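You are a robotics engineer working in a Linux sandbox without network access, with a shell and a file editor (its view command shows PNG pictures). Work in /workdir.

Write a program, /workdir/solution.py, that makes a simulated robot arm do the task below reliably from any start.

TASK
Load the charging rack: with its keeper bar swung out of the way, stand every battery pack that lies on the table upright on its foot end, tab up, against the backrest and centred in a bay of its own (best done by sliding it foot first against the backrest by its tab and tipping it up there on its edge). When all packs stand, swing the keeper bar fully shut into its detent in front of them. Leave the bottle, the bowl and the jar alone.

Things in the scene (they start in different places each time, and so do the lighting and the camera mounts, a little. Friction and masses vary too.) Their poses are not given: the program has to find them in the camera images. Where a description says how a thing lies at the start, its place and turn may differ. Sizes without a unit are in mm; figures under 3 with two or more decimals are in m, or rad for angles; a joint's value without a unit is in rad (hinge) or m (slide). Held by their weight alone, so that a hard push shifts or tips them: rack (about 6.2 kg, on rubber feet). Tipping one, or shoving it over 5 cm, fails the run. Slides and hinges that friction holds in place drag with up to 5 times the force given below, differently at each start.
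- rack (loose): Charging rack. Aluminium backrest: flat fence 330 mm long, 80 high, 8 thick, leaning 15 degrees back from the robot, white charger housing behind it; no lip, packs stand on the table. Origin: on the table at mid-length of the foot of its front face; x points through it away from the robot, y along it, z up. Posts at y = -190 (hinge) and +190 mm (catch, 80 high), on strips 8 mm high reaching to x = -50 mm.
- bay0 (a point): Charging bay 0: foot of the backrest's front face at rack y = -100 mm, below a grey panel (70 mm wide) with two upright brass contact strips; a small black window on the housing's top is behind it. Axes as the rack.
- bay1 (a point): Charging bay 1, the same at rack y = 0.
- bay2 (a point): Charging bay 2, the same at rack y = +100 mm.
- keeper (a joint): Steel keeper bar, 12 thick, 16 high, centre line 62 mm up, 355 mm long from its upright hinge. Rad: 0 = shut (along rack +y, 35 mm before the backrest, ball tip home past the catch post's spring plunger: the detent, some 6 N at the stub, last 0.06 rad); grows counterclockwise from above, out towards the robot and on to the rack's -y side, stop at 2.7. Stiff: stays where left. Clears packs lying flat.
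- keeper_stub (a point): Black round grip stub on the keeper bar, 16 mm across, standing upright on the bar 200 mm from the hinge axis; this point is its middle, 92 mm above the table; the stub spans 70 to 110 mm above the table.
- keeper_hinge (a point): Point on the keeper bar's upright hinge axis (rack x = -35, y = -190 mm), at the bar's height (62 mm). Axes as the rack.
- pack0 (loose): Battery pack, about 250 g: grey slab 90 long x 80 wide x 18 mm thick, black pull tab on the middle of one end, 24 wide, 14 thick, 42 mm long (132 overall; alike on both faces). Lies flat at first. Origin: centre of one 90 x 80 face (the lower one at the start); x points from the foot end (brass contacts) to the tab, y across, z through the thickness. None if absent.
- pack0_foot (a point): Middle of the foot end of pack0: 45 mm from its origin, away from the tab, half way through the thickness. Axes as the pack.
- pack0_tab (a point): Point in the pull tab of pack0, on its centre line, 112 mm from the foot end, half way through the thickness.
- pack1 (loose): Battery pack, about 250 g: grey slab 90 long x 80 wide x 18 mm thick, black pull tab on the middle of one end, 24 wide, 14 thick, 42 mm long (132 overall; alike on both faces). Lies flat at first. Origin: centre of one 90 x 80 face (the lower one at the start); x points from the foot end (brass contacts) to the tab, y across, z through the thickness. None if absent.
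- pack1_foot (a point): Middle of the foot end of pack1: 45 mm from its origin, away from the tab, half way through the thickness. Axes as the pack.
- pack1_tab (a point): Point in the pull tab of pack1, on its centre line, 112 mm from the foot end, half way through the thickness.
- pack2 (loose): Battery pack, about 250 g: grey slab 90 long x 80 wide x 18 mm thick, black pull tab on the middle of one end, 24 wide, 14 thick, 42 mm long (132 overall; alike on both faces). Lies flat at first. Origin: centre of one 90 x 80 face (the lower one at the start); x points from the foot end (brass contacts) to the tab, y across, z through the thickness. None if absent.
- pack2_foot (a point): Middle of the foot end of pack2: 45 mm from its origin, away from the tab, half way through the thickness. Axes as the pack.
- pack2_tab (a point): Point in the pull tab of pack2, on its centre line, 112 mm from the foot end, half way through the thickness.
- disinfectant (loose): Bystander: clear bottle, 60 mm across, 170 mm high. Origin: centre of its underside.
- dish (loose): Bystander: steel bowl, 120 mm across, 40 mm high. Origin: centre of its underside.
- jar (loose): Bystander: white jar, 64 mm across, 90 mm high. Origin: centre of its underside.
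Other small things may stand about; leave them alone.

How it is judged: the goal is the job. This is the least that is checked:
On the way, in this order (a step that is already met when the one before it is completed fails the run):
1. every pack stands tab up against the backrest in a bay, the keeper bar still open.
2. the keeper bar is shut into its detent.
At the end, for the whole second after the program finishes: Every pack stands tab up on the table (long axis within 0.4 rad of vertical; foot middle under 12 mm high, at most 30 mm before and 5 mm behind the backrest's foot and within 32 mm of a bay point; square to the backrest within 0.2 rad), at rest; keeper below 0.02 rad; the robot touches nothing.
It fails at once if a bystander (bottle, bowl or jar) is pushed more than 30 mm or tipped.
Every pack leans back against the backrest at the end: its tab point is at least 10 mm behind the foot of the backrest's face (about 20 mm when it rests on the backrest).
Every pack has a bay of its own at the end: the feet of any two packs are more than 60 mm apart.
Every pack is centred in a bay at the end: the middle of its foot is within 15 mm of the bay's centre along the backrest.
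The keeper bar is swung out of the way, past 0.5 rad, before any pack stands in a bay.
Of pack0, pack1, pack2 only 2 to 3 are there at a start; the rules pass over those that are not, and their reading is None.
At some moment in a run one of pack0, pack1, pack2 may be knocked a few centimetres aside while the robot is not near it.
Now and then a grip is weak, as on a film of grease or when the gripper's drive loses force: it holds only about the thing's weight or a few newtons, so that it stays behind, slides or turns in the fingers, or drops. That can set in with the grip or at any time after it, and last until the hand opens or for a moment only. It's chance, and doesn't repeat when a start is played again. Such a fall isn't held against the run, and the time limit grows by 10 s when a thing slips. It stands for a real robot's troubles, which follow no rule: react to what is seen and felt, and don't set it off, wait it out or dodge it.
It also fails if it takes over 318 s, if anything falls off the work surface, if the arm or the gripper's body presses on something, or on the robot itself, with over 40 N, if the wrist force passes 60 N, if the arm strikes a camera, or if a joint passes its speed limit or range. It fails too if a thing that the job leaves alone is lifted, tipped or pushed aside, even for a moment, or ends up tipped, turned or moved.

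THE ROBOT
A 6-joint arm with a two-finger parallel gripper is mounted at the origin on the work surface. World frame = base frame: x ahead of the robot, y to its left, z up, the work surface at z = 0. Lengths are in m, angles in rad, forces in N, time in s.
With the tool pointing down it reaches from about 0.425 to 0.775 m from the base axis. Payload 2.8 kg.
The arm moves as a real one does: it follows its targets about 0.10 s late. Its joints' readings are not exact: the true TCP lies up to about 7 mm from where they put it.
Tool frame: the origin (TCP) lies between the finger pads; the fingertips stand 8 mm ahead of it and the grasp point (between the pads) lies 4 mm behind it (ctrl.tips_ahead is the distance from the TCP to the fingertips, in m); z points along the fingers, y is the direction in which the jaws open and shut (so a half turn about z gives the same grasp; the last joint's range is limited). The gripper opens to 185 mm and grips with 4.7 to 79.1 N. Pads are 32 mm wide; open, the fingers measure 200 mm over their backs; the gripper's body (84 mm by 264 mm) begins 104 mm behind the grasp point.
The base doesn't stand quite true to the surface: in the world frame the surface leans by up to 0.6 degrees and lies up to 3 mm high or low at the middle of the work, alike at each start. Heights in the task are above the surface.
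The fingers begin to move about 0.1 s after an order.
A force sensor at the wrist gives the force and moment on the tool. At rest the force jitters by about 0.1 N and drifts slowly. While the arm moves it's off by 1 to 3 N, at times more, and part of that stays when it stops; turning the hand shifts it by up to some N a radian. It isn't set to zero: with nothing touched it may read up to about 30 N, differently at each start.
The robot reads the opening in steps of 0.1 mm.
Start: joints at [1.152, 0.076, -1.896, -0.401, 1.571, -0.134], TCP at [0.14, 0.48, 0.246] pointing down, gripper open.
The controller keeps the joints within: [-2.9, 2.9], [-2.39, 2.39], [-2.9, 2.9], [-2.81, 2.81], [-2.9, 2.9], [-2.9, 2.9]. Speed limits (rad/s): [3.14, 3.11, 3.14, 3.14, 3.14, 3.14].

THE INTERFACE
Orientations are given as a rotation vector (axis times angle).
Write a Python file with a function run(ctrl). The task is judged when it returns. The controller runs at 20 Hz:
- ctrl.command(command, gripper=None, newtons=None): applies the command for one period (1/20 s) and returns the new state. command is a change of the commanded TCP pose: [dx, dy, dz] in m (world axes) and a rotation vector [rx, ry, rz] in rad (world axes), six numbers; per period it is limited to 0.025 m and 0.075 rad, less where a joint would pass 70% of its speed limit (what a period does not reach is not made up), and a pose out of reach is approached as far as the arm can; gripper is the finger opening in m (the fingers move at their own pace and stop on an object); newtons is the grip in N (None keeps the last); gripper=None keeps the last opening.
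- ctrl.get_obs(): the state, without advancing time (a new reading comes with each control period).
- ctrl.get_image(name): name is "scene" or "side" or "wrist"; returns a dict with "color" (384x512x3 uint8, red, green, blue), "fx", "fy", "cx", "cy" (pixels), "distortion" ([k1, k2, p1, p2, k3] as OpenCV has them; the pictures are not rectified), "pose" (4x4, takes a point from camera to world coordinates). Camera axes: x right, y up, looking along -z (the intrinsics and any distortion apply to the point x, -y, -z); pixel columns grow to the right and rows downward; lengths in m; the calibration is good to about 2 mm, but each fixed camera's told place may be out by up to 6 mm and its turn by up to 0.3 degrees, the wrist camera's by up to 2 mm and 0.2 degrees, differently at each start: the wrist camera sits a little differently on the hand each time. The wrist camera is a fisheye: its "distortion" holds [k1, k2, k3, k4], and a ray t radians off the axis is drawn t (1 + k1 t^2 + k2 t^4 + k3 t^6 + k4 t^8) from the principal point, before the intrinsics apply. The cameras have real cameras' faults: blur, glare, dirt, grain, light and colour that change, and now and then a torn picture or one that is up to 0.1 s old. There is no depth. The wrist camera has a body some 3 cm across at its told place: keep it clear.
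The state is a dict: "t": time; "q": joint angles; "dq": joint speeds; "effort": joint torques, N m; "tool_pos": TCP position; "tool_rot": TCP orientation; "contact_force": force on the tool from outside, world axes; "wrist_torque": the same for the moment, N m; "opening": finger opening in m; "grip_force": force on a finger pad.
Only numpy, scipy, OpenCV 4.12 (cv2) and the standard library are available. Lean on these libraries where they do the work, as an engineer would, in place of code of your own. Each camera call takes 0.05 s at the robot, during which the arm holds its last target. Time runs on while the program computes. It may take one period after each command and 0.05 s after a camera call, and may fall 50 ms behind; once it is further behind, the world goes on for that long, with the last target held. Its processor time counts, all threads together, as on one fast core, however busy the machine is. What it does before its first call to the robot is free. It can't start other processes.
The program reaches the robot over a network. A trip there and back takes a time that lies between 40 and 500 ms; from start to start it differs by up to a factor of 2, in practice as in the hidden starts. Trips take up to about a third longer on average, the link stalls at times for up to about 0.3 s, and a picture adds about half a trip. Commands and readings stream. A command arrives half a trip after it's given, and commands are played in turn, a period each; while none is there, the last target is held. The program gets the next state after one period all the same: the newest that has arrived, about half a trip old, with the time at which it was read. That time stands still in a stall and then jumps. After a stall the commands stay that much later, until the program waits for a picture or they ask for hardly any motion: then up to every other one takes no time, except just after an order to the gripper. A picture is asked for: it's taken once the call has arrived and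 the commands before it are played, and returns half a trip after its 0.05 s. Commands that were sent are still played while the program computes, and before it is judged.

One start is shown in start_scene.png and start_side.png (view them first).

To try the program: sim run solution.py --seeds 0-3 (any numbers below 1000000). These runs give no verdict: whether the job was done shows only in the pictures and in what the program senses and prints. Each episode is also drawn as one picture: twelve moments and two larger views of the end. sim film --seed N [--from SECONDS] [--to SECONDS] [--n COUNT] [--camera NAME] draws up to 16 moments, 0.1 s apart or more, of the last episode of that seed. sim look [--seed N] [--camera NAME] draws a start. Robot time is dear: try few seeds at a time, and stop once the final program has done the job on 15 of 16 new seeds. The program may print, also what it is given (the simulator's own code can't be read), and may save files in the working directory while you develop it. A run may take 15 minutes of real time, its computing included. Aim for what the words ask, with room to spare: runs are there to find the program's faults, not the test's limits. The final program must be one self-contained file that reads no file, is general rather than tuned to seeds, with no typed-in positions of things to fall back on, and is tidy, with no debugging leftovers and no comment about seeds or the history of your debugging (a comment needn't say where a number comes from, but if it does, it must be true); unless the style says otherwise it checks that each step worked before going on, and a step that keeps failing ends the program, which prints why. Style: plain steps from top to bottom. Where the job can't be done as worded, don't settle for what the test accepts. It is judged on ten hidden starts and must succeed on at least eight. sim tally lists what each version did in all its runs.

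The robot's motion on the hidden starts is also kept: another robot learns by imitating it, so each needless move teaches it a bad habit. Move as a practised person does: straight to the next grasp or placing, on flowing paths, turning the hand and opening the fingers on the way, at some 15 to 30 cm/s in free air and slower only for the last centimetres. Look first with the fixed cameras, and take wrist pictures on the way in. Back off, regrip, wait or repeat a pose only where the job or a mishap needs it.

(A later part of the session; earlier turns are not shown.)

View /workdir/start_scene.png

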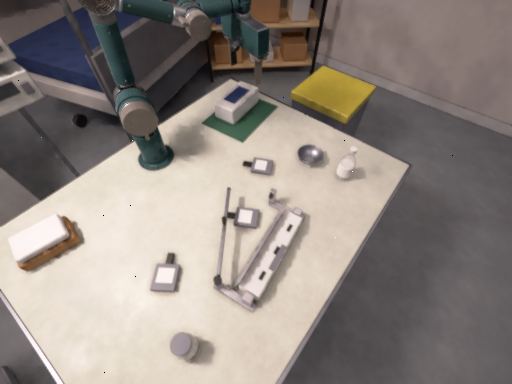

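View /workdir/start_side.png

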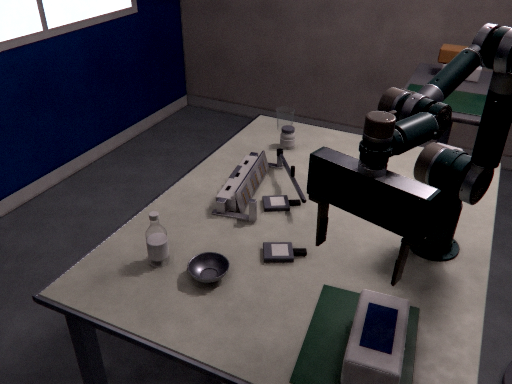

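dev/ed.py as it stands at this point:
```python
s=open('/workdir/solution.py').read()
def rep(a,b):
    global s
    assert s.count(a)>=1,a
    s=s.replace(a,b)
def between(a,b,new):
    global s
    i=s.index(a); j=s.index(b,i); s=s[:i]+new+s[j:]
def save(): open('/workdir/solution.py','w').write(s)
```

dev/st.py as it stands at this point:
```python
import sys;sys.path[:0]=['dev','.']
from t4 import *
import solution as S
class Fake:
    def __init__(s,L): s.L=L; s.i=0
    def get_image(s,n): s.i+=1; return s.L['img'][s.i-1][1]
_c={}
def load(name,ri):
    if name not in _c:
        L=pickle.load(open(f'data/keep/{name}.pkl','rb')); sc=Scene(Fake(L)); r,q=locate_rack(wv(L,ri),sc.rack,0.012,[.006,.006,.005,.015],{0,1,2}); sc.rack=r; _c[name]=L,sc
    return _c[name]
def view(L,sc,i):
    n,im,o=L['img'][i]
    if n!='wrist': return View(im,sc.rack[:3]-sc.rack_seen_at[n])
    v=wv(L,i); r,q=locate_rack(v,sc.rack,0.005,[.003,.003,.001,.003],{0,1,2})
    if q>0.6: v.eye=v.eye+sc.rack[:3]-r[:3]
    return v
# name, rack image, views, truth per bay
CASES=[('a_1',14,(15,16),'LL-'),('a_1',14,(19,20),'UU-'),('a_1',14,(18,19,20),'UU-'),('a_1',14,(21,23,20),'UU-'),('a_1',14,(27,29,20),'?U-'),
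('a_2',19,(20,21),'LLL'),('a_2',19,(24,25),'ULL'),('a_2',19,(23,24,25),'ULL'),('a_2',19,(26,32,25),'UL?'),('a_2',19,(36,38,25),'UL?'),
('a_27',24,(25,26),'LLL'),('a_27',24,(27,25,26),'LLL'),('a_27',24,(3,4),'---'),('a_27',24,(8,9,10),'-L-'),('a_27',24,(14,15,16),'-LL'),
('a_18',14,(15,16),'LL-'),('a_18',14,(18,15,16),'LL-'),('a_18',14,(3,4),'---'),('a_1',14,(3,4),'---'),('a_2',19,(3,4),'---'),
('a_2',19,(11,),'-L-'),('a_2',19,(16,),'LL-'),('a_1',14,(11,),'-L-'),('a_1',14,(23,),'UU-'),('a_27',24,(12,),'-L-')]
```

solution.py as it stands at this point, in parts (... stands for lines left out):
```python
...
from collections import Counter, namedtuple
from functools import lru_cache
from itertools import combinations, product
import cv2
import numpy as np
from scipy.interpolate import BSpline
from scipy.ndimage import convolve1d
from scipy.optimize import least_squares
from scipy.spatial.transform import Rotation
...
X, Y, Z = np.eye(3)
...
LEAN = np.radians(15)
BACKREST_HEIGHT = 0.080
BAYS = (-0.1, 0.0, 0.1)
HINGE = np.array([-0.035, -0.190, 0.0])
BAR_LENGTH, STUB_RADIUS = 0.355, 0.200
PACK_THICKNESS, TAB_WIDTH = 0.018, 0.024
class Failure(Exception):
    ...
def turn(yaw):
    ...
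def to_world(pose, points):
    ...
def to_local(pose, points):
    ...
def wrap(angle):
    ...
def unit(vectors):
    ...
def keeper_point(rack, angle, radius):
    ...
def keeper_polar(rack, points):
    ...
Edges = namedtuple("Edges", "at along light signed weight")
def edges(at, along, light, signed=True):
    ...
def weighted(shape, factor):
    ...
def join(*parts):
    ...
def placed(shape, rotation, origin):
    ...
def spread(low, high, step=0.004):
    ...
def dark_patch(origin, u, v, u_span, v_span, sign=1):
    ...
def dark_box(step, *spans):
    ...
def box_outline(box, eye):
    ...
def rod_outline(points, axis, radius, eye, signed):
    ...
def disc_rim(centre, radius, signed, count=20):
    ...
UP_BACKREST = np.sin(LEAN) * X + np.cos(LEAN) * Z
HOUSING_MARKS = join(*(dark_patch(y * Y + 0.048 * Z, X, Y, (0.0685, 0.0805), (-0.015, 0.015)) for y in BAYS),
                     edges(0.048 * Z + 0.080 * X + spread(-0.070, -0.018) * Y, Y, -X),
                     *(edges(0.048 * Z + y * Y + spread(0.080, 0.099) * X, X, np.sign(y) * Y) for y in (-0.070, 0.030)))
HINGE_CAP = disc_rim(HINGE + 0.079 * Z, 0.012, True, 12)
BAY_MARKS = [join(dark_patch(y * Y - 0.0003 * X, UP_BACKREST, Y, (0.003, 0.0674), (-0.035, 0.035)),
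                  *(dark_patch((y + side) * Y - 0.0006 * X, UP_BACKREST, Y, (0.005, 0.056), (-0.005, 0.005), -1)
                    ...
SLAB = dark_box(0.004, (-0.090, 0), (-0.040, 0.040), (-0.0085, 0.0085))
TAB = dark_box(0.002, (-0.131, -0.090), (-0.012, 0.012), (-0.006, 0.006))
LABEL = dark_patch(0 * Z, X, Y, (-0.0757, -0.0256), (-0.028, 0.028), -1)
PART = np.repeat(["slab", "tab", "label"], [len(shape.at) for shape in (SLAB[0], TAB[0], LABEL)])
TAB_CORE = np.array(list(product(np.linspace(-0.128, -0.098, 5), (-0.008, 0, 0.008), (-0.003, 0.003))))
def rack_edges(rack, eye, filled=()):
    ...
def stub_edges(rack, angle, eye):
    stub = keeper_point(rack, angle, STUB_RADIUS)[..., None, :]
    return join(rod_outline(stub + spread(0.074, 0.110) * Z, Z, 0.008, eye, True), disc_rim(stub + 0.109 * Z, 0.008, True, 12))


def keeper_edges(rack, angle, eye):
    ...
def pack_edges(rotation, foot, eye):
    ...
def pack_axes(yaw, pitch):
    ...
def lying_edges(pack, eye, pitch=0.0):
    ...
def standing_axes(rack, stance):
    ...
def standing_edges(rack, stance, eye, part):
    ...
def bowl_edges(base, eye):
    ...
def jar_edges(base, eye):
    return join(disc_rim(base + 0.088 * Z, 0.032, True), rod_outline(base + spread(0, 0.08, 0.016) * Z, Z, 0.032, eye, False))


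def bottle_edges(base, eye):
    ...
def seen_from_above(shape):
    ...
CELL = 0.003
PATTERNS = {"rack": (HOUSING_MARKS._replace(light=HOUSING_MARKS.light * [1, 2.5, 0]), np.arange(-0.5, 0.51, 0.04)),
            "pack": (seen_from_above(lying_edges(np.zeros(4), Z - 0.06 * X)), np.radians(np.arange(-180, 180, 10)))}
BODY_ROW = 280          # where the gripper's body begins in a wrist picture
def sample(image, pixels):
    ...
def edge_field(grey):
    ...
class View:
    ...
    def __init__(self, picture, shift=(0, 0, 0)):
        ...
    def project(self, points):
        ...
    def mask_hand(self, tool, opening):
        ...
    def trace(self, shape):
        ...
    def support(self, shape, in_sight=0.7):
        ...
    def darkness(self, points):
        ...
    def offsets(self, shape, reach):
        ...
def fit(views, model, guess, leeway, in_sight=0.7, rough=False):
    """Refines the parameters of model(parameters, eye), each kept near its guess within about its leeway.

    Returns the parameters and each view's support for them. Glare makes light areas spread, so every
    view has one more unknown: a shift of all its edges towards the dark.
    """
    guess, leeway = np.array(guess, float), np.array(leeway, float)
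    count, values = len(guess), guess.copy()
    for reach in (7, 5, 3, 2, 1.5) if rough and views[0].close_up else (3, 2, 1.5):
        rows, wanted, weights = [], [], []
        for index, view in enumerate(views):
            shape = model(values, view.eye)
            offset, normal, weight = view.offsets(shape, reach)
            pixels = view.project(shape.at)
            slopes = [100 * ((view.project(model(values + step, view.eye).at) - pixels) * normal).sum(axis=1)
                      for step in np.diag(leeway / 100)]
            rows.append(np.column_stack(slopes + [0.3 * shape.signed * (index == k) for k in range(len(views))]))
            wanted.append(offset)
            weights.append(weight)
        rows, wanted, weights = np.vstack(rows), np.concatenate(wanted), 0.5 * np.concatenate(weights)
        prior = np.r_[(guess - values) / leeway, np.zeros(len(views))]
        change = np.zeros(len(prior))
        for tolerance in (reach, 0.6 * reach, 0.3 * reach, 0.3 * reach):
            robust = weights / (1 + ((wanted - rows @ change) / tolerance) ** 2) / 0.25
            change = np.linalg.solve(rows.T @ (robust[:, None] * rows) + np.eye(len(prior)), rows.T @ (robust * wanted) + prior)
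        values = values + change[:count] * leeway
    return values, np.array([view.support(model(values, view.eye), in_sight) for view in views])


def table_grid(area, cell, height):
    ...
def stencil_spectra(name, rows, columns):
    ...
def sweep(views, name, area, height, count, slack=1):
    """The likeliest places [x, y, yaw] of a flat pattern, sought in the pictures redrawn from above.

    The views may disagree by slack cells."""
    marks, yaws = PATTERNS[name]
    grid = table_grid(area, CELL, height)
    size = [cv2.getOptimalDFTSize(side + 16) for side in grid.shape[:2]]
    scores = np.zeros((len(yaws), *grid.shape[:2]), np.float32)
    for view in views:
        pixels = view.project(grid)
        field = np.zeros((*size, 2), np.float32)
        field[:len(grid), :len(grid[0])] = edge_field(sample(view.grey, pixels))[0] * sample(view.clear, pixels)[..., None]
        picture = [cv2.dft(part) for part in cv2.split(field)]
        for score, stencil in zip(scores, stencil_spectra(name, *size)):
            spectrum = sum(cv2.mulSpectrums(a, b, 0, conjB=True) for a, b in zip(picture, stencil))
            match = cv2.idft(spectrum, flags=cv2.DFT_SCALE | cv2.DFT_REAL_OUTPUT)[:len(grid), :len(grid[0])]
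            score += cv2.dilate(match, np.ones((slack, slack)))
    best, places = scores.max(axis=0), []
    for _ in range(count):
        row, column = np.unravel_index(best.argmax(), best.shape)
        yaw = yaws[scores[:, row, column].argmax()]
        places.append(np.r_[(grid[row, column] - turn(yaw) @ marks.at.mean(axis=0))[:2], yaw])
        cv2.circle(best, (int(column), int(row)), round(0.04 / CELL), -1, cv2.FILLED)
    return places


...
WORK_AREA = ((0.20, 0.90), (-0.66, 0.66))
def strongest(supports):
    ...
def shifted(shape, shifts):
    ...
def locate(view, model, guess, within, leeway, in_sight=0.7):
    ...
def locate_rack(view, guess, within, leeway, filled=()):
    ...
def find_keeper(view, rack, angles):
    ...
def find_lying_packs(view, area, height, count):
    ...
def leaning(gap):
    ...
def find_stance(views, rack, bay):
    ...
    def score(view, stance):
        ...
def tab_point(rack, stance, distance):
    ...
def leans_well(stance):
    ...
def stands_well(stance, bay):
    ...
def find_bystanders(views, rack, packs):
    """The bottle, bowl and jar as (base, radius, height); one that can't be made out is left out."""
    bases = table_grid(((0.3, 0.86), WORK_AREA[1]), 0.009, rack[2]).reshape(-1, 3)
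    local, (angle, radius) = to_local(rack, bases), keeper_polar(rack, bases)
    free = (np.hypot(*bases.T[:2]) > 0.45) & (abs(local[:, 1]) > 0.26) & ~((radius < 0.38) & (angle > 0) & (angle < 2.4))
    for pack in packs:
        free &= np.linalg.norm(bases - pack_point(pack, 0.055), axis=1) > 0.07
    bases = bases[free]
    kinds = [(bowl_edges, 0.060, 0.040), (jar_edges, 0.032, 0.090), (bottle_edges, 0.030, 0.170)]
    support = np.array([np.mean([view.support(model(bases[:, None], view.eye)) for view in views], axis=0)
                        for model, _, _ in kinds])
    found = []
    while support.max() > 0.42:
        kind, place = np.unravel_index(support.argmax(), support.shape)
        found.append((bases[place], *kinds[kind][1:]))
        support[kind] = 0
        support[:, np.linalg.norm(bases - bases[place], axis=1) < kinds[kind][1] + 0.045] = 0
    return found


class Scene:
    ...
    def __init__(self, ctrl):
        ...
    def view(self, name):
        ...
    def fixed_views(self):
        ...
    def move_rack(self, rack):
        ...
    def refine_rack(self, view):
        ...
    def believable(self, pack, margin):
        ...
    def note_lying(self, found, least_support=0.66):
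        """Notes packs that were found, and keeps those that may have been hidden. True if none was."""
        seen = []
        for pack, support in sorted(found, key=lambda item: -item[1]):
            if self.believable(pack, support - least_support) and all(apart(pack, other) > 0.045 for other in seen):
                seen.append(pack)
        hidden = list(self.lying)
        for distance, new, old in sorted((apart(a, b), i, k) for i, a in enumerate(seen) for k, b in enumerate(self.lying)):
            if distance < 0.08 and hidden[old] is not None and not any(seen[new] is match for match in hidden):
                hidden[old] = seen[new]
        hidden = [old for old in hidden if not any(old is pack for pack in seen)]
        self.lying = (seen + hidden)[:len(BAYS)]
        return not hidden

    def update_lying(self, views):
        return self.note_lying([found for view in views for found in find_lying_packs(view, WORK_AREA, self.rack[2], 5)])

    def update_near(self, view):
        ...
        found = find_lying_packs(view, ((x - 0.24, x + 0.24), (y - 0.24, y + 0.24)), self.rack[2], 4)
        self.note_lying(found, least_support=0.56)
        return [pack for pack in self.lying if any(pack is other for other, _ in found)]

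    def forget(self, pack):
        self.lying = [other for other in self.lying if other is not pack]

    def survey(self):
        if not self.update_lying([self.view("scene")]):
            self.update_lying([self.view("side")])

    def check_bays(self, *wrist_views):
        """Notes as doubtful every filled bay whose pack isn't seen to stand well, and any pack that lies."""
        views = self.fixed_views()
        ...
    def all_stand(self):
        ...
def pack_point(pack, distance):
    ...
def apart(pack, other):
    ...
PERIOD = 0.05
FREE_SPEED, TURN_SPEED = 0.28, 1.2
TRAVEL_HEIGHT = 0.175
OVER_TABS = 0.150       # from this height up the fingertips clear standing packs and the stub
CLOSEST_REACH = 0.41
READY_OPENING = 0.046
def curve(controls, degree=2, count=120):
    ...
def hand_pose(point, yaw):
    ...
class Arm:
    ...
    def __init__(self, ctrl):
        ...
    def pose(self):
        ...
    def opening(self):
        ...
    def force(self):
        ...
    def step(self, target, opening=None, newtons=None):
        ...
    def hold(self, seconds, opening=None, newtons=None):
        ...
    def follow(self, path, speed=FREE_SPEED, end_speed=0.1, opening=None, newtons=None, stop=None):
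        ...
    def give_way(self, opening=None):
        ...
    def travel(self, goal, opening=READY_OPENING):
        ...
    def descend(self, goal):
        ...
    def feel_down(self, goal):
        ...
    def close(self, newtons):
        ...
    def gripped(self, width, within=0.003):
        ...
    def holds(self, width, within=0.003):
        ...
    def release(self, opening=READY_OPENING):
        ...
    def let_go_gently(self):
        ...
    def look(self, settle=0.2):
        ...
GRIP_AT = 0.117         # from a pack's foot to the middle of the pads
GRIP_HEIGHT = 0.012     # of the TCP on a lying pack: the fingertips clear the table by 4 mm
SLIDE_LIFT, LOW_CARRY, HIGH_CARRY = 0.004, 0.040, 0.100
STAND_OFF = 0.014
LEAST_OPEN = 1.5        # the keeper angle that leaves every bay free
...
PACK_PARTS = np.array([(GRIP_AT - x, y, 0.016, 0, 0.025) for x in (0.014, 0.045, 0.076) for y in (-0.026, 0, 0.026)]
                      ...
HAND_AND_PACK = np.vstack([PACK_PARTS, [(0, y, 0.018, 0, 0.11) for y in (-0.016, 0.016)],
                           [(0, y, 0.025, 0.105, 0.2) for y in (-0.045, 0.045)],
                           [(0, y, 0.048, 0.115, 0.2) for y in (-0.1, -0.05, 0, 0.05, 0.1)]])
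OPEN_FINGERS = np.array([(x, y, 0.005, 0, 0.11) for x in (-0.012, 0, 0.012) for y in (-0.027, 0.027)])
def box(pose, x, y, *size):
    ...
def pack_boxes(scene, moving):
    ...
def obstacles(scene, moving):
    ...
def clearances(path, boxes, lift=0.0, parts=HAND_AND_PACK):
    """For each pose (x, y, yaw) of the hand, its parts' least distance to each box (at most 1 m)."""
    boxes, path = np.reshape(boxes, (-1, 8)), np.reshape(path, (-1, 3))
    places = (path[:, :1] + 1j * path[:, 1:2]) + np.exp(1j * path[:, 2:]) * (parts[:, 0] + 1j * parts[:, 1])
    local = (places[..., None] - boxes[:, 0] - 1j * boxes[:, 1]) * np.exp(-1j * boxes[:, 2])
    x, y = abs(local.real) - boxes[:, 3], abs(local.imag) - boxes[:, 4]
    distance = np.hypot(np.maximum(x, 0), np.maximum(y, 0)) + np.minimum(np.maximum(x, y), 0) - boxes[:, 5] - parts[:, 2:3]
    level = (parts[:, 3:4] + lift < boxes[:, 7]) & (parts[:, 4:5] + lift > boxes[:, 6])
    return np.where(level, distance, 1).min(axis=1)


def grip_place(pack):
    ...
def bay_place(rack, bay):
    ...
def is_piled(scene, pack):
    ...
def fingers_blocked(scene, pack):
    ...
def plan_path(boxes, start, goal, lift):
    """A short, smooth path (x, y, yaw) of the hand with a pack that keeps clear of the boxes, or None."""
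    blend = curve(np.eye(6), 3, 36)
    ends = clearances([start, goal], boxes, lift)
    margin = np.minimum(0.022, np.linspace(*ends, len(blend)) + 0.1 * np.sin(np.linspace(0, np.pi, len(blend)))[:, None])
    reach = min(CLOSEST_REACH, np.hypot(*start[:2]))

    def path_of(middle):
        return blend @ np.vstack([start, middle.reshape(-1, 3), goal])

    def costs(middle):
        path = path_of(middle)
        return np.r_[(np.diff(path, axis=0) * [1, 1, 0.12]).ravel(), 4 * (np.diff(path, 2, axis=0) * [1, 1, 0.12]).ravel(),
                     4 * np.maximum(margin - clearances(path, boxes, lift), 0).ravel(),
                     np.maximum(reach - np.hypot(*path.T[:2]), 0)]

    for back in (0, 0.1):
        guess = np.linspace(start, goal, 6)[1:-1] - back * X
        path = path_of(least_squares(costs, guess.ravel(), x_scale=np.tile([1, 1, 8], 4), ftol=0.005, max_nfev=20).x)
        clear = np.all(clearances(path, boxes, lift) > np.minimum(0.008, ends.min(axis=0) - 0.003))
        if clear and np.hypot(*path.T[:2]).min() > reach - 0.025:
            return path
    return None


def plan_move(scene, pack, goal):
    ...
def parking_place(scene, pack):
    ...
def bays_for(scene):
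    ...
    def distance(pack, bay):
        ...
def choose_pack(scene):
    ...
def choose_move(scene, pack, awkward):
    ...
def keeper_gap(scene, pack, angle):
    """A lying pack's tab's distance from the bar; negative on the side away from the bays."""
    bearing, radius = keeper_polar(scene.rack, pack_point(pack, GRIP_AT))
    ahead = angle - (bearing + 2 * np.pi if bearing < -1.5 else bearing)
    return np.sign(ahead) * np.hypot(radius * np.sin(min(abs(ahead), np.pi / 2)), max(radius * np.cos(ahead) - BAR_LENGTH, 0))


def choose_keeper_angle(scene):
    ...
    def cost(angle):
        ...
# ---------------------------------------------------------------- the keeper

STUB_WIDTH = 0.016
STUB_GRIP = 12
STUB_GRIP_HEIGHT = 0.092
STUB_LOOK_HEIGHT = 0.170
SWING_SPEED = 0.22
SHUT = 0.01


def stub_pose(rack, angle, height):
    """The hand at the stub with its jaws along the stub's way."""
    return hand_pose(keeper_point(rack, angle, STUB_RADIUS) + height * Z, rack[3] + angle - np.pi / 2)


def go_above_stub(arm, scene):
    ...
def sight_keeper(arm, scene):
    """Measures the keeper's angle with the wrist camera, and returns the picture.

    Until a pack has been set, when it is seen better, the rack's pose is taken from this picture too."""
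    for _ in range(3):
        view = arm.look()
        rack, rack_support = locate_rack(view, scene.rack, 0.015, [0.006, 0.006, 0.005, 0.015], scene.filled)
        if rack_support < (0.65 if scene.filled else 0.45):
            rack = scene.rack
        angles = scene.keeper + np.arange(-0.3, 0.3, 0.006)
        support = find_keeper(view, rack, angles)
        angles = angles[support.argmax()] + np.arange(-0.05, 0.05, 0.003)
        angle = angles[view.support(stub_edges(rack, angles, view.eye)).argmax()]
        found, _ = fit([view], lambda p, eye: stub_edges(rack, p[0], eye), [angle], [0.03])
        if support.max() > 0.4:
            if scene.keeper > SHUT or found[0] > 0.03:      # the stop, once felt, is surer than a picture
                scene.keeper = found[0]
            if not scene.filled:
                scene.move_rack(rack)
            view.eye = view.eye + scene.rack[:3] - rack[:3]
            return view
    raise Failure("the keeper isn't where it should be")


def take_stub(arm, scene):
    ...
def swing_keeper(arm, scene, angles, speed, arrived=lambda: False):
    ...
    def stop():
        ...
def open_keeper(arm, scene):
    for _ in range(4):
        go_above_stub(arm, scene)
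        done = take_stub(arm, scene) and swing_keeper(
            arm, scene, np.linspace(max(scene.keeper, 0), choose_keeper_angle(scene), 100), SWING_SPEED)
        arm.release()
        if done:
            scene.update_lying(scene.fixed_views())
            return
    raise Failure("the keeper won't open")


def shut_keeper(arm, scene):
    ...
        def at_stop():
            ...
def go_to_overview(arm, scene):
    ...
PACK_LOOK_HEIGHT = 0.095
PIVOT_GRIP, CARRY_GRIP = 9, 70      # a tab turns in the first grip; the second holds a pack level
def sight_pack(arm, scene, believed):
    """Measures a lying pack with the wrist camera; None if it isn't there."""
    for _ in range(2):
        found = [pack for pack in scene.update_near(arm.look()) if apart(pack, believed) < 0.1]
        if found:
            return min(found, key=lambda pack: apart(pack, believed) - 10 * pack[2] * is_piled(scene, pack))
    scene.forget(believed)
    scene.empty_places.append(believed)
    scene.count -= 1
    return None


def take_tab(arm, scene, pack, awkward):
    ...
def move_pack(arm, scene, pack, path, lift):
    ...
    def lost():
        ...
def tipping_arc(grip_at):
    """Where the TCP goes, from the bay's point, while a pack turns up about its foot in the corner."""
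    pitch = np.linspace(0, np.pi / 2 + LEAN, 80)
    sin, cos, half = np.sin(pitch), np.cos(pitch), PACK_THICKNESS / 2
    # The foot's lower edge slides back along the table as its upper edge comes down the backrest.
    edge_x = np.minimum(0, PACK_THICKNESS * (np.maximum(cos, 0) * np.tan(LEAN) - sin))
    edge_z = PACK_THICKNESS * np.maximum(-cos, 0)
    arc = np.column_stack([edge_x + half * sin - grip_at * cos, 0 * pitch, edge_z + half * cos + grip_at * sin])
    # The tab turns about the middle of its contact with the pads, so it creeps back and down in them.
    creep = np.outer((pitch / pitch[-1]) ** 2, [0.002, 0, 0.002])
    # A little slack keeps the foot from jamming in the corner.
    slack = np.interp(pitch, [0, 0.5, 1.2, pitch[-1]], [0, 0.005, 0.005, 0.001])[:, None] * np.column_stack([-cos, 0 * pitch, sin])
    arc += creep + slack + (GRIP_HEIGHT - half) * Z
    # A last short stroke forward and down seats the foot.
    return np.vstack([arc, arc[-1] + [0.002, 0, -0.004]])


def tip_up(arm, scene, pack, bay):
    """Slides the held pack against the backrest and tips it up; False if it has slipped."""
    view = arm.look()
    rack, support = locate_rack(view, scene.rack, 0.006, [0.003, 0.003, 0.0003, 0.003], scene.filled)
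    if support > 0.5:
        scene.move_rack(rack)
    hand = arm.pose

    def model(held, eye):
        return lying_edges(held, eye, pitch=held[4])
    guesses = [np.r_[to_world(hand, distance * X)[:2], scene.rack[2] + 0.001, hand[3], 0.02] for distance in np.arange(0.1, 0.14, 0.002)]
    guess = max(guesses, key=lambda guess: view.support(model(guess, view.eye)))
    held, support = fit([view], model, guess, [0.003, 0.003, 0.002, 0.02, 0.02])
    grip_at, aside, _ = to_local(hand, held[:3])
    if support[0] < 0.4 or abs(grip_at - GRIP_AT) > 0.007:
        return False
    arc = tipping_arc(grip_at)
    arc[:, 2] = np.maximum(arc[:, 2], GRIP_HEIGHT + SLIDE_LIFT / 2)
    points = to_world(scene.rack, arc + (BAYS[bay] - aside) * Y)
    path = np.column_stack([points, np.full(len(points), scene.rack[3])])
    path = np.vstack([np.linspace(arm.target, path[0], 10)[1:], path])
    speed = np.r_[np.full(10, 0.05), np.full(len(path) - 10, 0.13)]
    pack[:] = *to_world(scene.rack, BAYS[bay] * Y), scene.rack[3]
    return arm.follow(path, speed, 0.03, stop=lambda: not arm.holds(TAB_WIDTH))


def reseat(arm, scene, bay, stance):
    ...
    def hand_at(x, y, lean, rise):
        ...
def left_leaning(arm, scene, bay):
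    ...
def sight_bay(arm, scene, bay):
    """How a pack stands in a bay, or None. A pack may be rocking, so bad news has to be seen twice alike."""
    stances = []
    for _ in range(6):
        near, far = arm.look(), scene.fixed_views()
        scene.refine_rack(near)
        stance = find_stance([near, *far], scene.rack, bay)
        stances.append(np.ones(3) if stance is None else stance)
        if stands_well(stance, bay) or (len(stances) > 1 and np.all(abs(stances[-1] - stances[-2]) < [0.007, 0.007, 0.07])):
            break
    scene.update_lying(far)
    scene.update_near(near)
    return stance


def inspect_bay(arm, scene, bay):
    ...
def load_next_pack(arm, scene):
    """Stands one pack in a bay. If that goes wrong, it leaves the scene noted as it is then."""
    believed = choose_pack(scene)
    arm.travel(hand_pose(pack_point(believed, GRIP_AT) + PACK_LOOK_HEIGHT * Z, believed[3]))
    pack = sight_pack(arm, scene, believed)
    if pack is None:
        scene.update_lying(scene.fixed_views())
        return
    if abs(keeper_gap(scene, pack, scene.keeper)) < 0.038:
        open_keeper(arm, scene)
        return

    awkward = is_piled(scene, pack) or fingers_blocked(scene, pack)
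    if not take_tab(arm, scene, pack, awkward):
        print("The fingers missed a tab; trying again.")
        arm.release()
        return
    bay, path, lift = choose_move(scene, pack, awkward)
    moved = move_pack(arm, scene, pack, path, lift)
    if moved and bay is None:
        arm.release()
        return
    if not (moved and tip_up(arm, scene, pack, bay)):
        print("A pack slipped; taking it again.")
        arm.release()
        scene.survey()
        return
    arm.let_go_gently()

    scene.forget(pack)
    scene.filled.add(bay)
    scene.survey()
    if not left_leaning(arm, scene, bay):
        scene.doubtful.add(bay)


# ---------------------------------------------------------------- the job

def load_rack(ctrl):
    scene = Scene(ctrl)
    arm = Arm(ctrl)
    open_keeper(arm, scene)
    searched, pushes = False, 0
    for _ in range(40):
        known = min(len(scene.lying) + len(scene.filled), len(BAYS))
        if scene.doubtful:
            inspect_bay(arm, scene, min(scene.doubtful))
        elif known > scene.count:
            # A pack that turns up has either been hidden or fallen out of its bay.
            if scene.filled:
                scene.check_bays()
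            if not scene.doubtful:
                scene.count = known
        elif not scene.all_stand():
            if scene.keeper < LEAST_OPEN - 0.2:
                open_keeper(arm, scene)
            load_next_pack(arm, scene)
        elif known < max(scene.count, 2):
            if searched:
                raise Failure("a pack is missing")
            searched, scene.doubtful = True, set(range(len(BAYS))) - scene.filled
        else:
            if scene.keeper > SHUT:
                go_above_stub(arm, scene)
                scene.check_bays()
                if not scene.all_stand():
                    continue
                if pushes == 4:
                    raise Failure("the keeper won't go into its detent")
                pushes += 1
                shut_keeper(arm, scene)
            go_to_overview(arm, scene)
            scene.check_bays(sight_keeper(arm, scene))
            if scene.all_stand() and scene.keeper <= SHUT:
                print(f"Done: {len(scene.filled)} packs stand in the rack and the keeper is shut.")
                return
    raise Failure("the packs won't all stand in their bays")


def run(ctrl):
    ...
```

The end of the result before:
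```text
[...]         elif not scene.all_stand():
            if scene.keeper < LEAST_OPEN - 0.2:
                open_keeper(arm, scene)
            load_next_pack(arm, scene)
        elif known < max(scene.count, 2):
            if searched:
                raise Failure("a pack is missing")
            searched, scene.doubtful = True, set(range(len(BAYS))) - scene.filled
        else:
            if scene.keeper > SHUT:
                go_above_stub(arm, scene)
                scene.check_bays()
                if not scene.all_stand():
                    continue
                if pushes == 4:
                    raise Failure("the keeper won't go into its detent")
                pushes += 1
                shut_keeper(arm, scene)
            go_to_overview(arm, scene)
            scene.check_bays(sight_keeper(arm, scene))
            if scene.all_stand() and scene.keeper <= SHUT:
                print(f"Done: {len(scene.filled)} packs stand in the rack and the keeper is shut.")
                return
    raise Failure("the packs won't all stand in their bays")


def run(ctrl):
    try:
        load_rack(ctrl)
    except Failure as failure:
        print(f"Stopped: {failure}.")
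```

```bash
cd /workdir && python3 - <<'E'
import sys; sys.path.insert(0,'dev')
from ed import rep,between,save
rep('''        arm.release()
        scene.survey()
        return
    arm.let_go_gently()
''','''        arm.release()
        if moved and arm.pose[2] > 0.1:     # so far up, it may have stayed standing
            scene.forget(pack)
            scene.doubtful.add(bay)
        scene.survey()
        return
    arm.let_go_gently()
''')
between("        else:\n            if scene.keeper > SHUT:",'    raise Failure("the packs won\'t all stand','''        elif scene.keeper > SHUT:
            go_above_stub(arm, scene)
            scene.check_bays()
            if scene.all_stand():
                if pushes == 4:
                    raise Failure("the keeper won't go into its detent")
                pushes += 1
                shut_keeper(arm, scene)
        else:
            go_to_overview(arm, scene)
            scene.check_bays(sight_keeper(arm, scene))
            if scene.all_stand() and scene.keeper <= SHUT:
                print(f"Done: {len(scene.filled)} packs stand in the rack and the keeper is shut.")
                return
''')
rep('''def load_rack(ctrl):
''','''def load_rack(ctrl):
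    """Opens the keeper, then does the first of these that is due: see to a doubtful bay, count the packs,
    load one, look for a missing one, shut the keeper, check the result."""
''')
between("        hidden = list(self.lying)","        self.lying = (seen + hidden)",'''        pairs = sorted((apart(a, b), new, old) for new, a in enumerate(seen) for old, b in enumerate(self.lying))
        matches = {}
        for distance, new, old in pairs:
            if distance < 0.08 and old not in matches and new not in matches.values():
                matches[old] = new
        hidden = [pack for old, pack in enumerate(self.lying) if old not in matches]
''')
rep("    return join(rod_outline(stub + spread(0.074, 0.110) * Z, Z, 0.008, eye, True), disc_rim(","    return join(rod_outline(stub + spread(0.074, 0.110) * Z, Z, 0.008, eye, True),\n                disc_rim(")
rep("0.032, True), rod_outline(base + spread(0, 0.08","0.032, True),\n                rod_outline(base + spread(0, 0.08")
rep("np.eye(len(prior)), rows.T @","np.eye(len(prior)),\n                                     rows.T @")
rep('''        field[:len(grid), :len(grid[0])] = edge_field(sample(view.grey, pixels))[0] * sample(view.clear, pixels)[..., None]
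''','''        gradient, _ = edge_field(sample(view.grey, pixels))
        field[:len(grid), :len(grid[0])] = gradient * sample(view.clear, pixels)[..., None]
''')
rep('''    free = (np.hypot(*bases.T[:2]) > 0.45) & (abs(local[:, 1]) > 0.26) & ~((radius < 0.38) & (angle > 0) & (angle < 2.4))
''','''    swept = (radius < 0.38) & (angle > 0) & (angle < 2.4)
    free = (np.hypot(*bases.T[:2]) > 0.45) & (abs(local[:, 1]) > 0.26) & ~swept
''')
rep('''        return self.note_lying([found for view in views for found in find_lying_packs(view, WORK_AREA, self.rack[2], 5)])''',
'''        return self.note_lying(sum((find_lying_packs(view, WORK_AREA, self.rack[2], 5) for view in views), []))''')
rep('''    distance = np.hypot(np.maximum(x, 0), np.maximum(y, 0)) + np.minimum(np.maximum(x, y), 0) - boxes[:, 5] - parts[:, 2:3]
''','''    distance = np.hypot(np.maximum(x, 0), np.maximum(y, 0)) + np.minimum(np.maximum(x, y), 0)
    distance -= boxes[:, 5] + parts[:, 2:3]
''')
rep('''    margin = np.minimum(0.022, np.linspace(*ends, len(blend)) + 0.1 * np.sin(np.linspace(0, np.pi, len(blend)))[:, None])
''','''    bulge = 0.1 * np.sin(np.linspace(0, np.pi, len(blend)))[:, None]
    margin = np.minimum(0.022, np.linspace(*ends, len(blend)) + bulge)
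''')
rep(".ravel(), 4 * (np.diff(path, 2",".ravel(),\n                     4 * (np.diff(path, 2")
rep('''    return np.sign(ahead) * np.hypot(radius * np.sin(min(abs(ahead), np.pi / 2)), max(radius * np.cos(ahead) - BAR_LENGTH, 0))
''','''    beside, beyond = radius * np.sin(min(abs(ahead), np.pi / 2)), max(radius * np.cos(ahead) - BAR_LENGTH, 0)
    return np.sign(ahead) * np.hypot(beside, beyond)
''')
rep('''    slack = np.interp(pitch, [0, 0.5, 1.2, pitch[-1]], [0, 0.005, 0.005, 0.001])[:, None] * np.column_stack([-cos, 0 * pitch, sin])
''','''    outward = np.column_stack([-cos, 0 * pitch, sin])
    slack = np.interp(pitch, [0, 0.5, 1.2, pitch[-1]], [0, 0.005, 0.005, 0.001])[:, None] * outward
''')
rep("hand[3], 0.02] for distance in","hand[3], 0.02]\n               for distance in")
between("    stances = []\n    for _ in range(6):","    scene.update_lying(far)",'''    before = np.full(3, np.inf)
    for _ in range(6):
        near, far = arm.look(), scene.fixed_views()
        scene.refine_rack(near)
        stance = find_stance([near, *far], scene.rack, bay)
        reading = np.ones(3) if stance is None else stance
        if stands_well(stance, bay) or np.all(abs(reading - before) < [0.007, 0.007, 0.07]):
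            break
        before = reading
''')
rep('''    """Measures the keeper's angle with the wrist camera, and returns the picture.

    Until a pack has been set, when it is seen better, the rack's pose is taken from this picture too."""''','''    """Measures the keeper's angle with the wrist camera, and returns the picture.

    While the bays are empty, the rack's pose is taken from this picture too."""''')
rep("SHUT = 0.01\n","SHUT = 0.01             # the keeper angle below which it is home\n")
rep('''    scene.forget(believed)
    scene.empty_places.append(believed)
    scene.count -= 1
''','''    scene.rule_out(believed)
''')
rep('''    def survey(self):
''','''    def rule_out(self, pack):
        self.forget(pack)
        self.empty_places.append(pack)
        self.count -= 1

    def survey(self):
        """Looks for the lying packs with the scene camera, and with the side camera if that misses one."""
''')
save()
E
awk 'length>120{print NR": "$0}' solution.py; python3 -m pyflakes solution.py; python3 -c "import solution"; sim run solution.py --seeds 100-107
```

```text
seed 100: ran (42.13 s, 2.35 s of it while the program computed)
  peaks (forces smoothed over 0.04 s; joint_speed as a share of its limit): {'wrist_N': 25.96, 'joint_speed': 0.51}
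  printed:
    Done: 2 packs stand in the rack and the keeper is shut.
seed 101: ran (61.47 s, 3.32 s of it while the program computed)
  peaks (forces smoothed over 0.04 s; joint_speed as a share of its limit): {'wrist_N': 24.3, 'joint_speed': 0.51}
  printed:
    Done: 2 packs stand in the rack and the keeper is shut.
seed 102: ran (45.88 s, 2.35 s of it while the program computed)
  peaks (forces smoothed over 0.04 s; joint_speed as a share of its limit): {'wrist_N': 26.46, 'joint_speed': 0.52}
  printed:
    Done: 2 packs stand in the rack and the keeper is shut.
seed 103: ran (54.84 s, 3.2 s of it while the program computed)
  peaks (forces smoothed over 0.04 s; joint_speed as a share of its limit): {'wrist_N': 25.77, 'joint_speed': 0.51}
  printed:
    The pack in bay 0 stands badly; reseating it.
    Done: 2 packs stand in the rack and the keeper is shut.
seed 104: ran (43.53 s, 2.17 s of it while the program computed)
  peaks (forces smoothed over 0.04 s; joint_speed as a share of its limit): {'wrist_N': 27.4, 'joint_speed': 0.5}
  printed:
    Done: 2 packs stand in the rack and the keeper is shut.
seed 105: ran (59.4 s, 3.81 s of it while the program computed)
  peaks (forces smoothed over 0.04 s; joint_speed as a share of its limit): {'wrist_N': 27.32, 'joint_speed': 0.49}
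  printed:
    Done: 2 packs stand in the rack and the keeper is shut.
seed 106: ran (46.46 s, 1.89 s of it while the program computed)
  peaks (forces smoothed over 0.04 s; joint_speed as a share of its limit): {'wrist_N': 24.93, 'joint_speed': 0.5}
  printed:
    Done: 2 packs stand in the rack and the keeper is shut.
seed 107: ran (56.1 s, 2.8 s of it while the program computed)
  peaks (forces smoothed over 0.04 s; joint_speed as a share of its limit): {'wrist_N': 26.66, 'joint_speed': 0.49}
  printed:
    Done: 3 packs stand in the rack and the keeper is shut.
seed 100 drawn, picture: /workdir/pics/film_82_100.png
seed 101 drawn, picture: /workdir/pics/film_82_101.png
seed 102 drawn, picture: /workdir/pics/film_82_102.png
seed 103 drawn, picture: /workdir/pics/film_82_103.png
seed 104 drawn, picture: /workdir/pics/film_82_104.png
seed 105 drawn, picture: /workdir/pics/film_82_105.png
seed 106 drawn, picture: /workdir/pics/film_82_106.png
seed 107 drawn, picture: /workdir/pics/film_82_107.png
8 run
```

```bash
cd /workdir && cat > dev/ends.py <<'E'
import sys,cv2,numpy as np,glob,os
I=[]
for s in sys.argv[1:]:
    f=max(glob.glob(f'pics/film_*_{s}.png'),key=os.path.getmtime); im=cv2.imread(f)[675:]
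    im=np.hstack([im[:330,110:370],im[60:390,690:1110]]).astype(float); im=np.clip(im*215/np.percentile(im,95),0,255).astype(np.uint8); im=cv2.resize(im,None,fx=1.4,fy=1.4,interpolation=cv2.INTER_CUBIC); cv2.putText(im,s,(5,450),0,1,(0,255,255),2); I.append(im)
cv2.imwrite('m.png',np.vstack([np.hstack(I[i:i+2]) for i in range(0,len(I),2)]))
E
python3 dev/ends.py 100 101 102 103 104 105 106 107; sim film --seed 101 --from 28 --to 60 --n 16 --camera scene; sim film --seed 105 --from 28 --to 58 --n 16 --camera scene
```

View /workdir/m.png

View /workdir/pics/film_82_101.png

View /workdir/pics/film_82_105.png

```text
picture: /workdir/pics/part_8_101.png
picture: /workdir/pics/part_9_105.png
```

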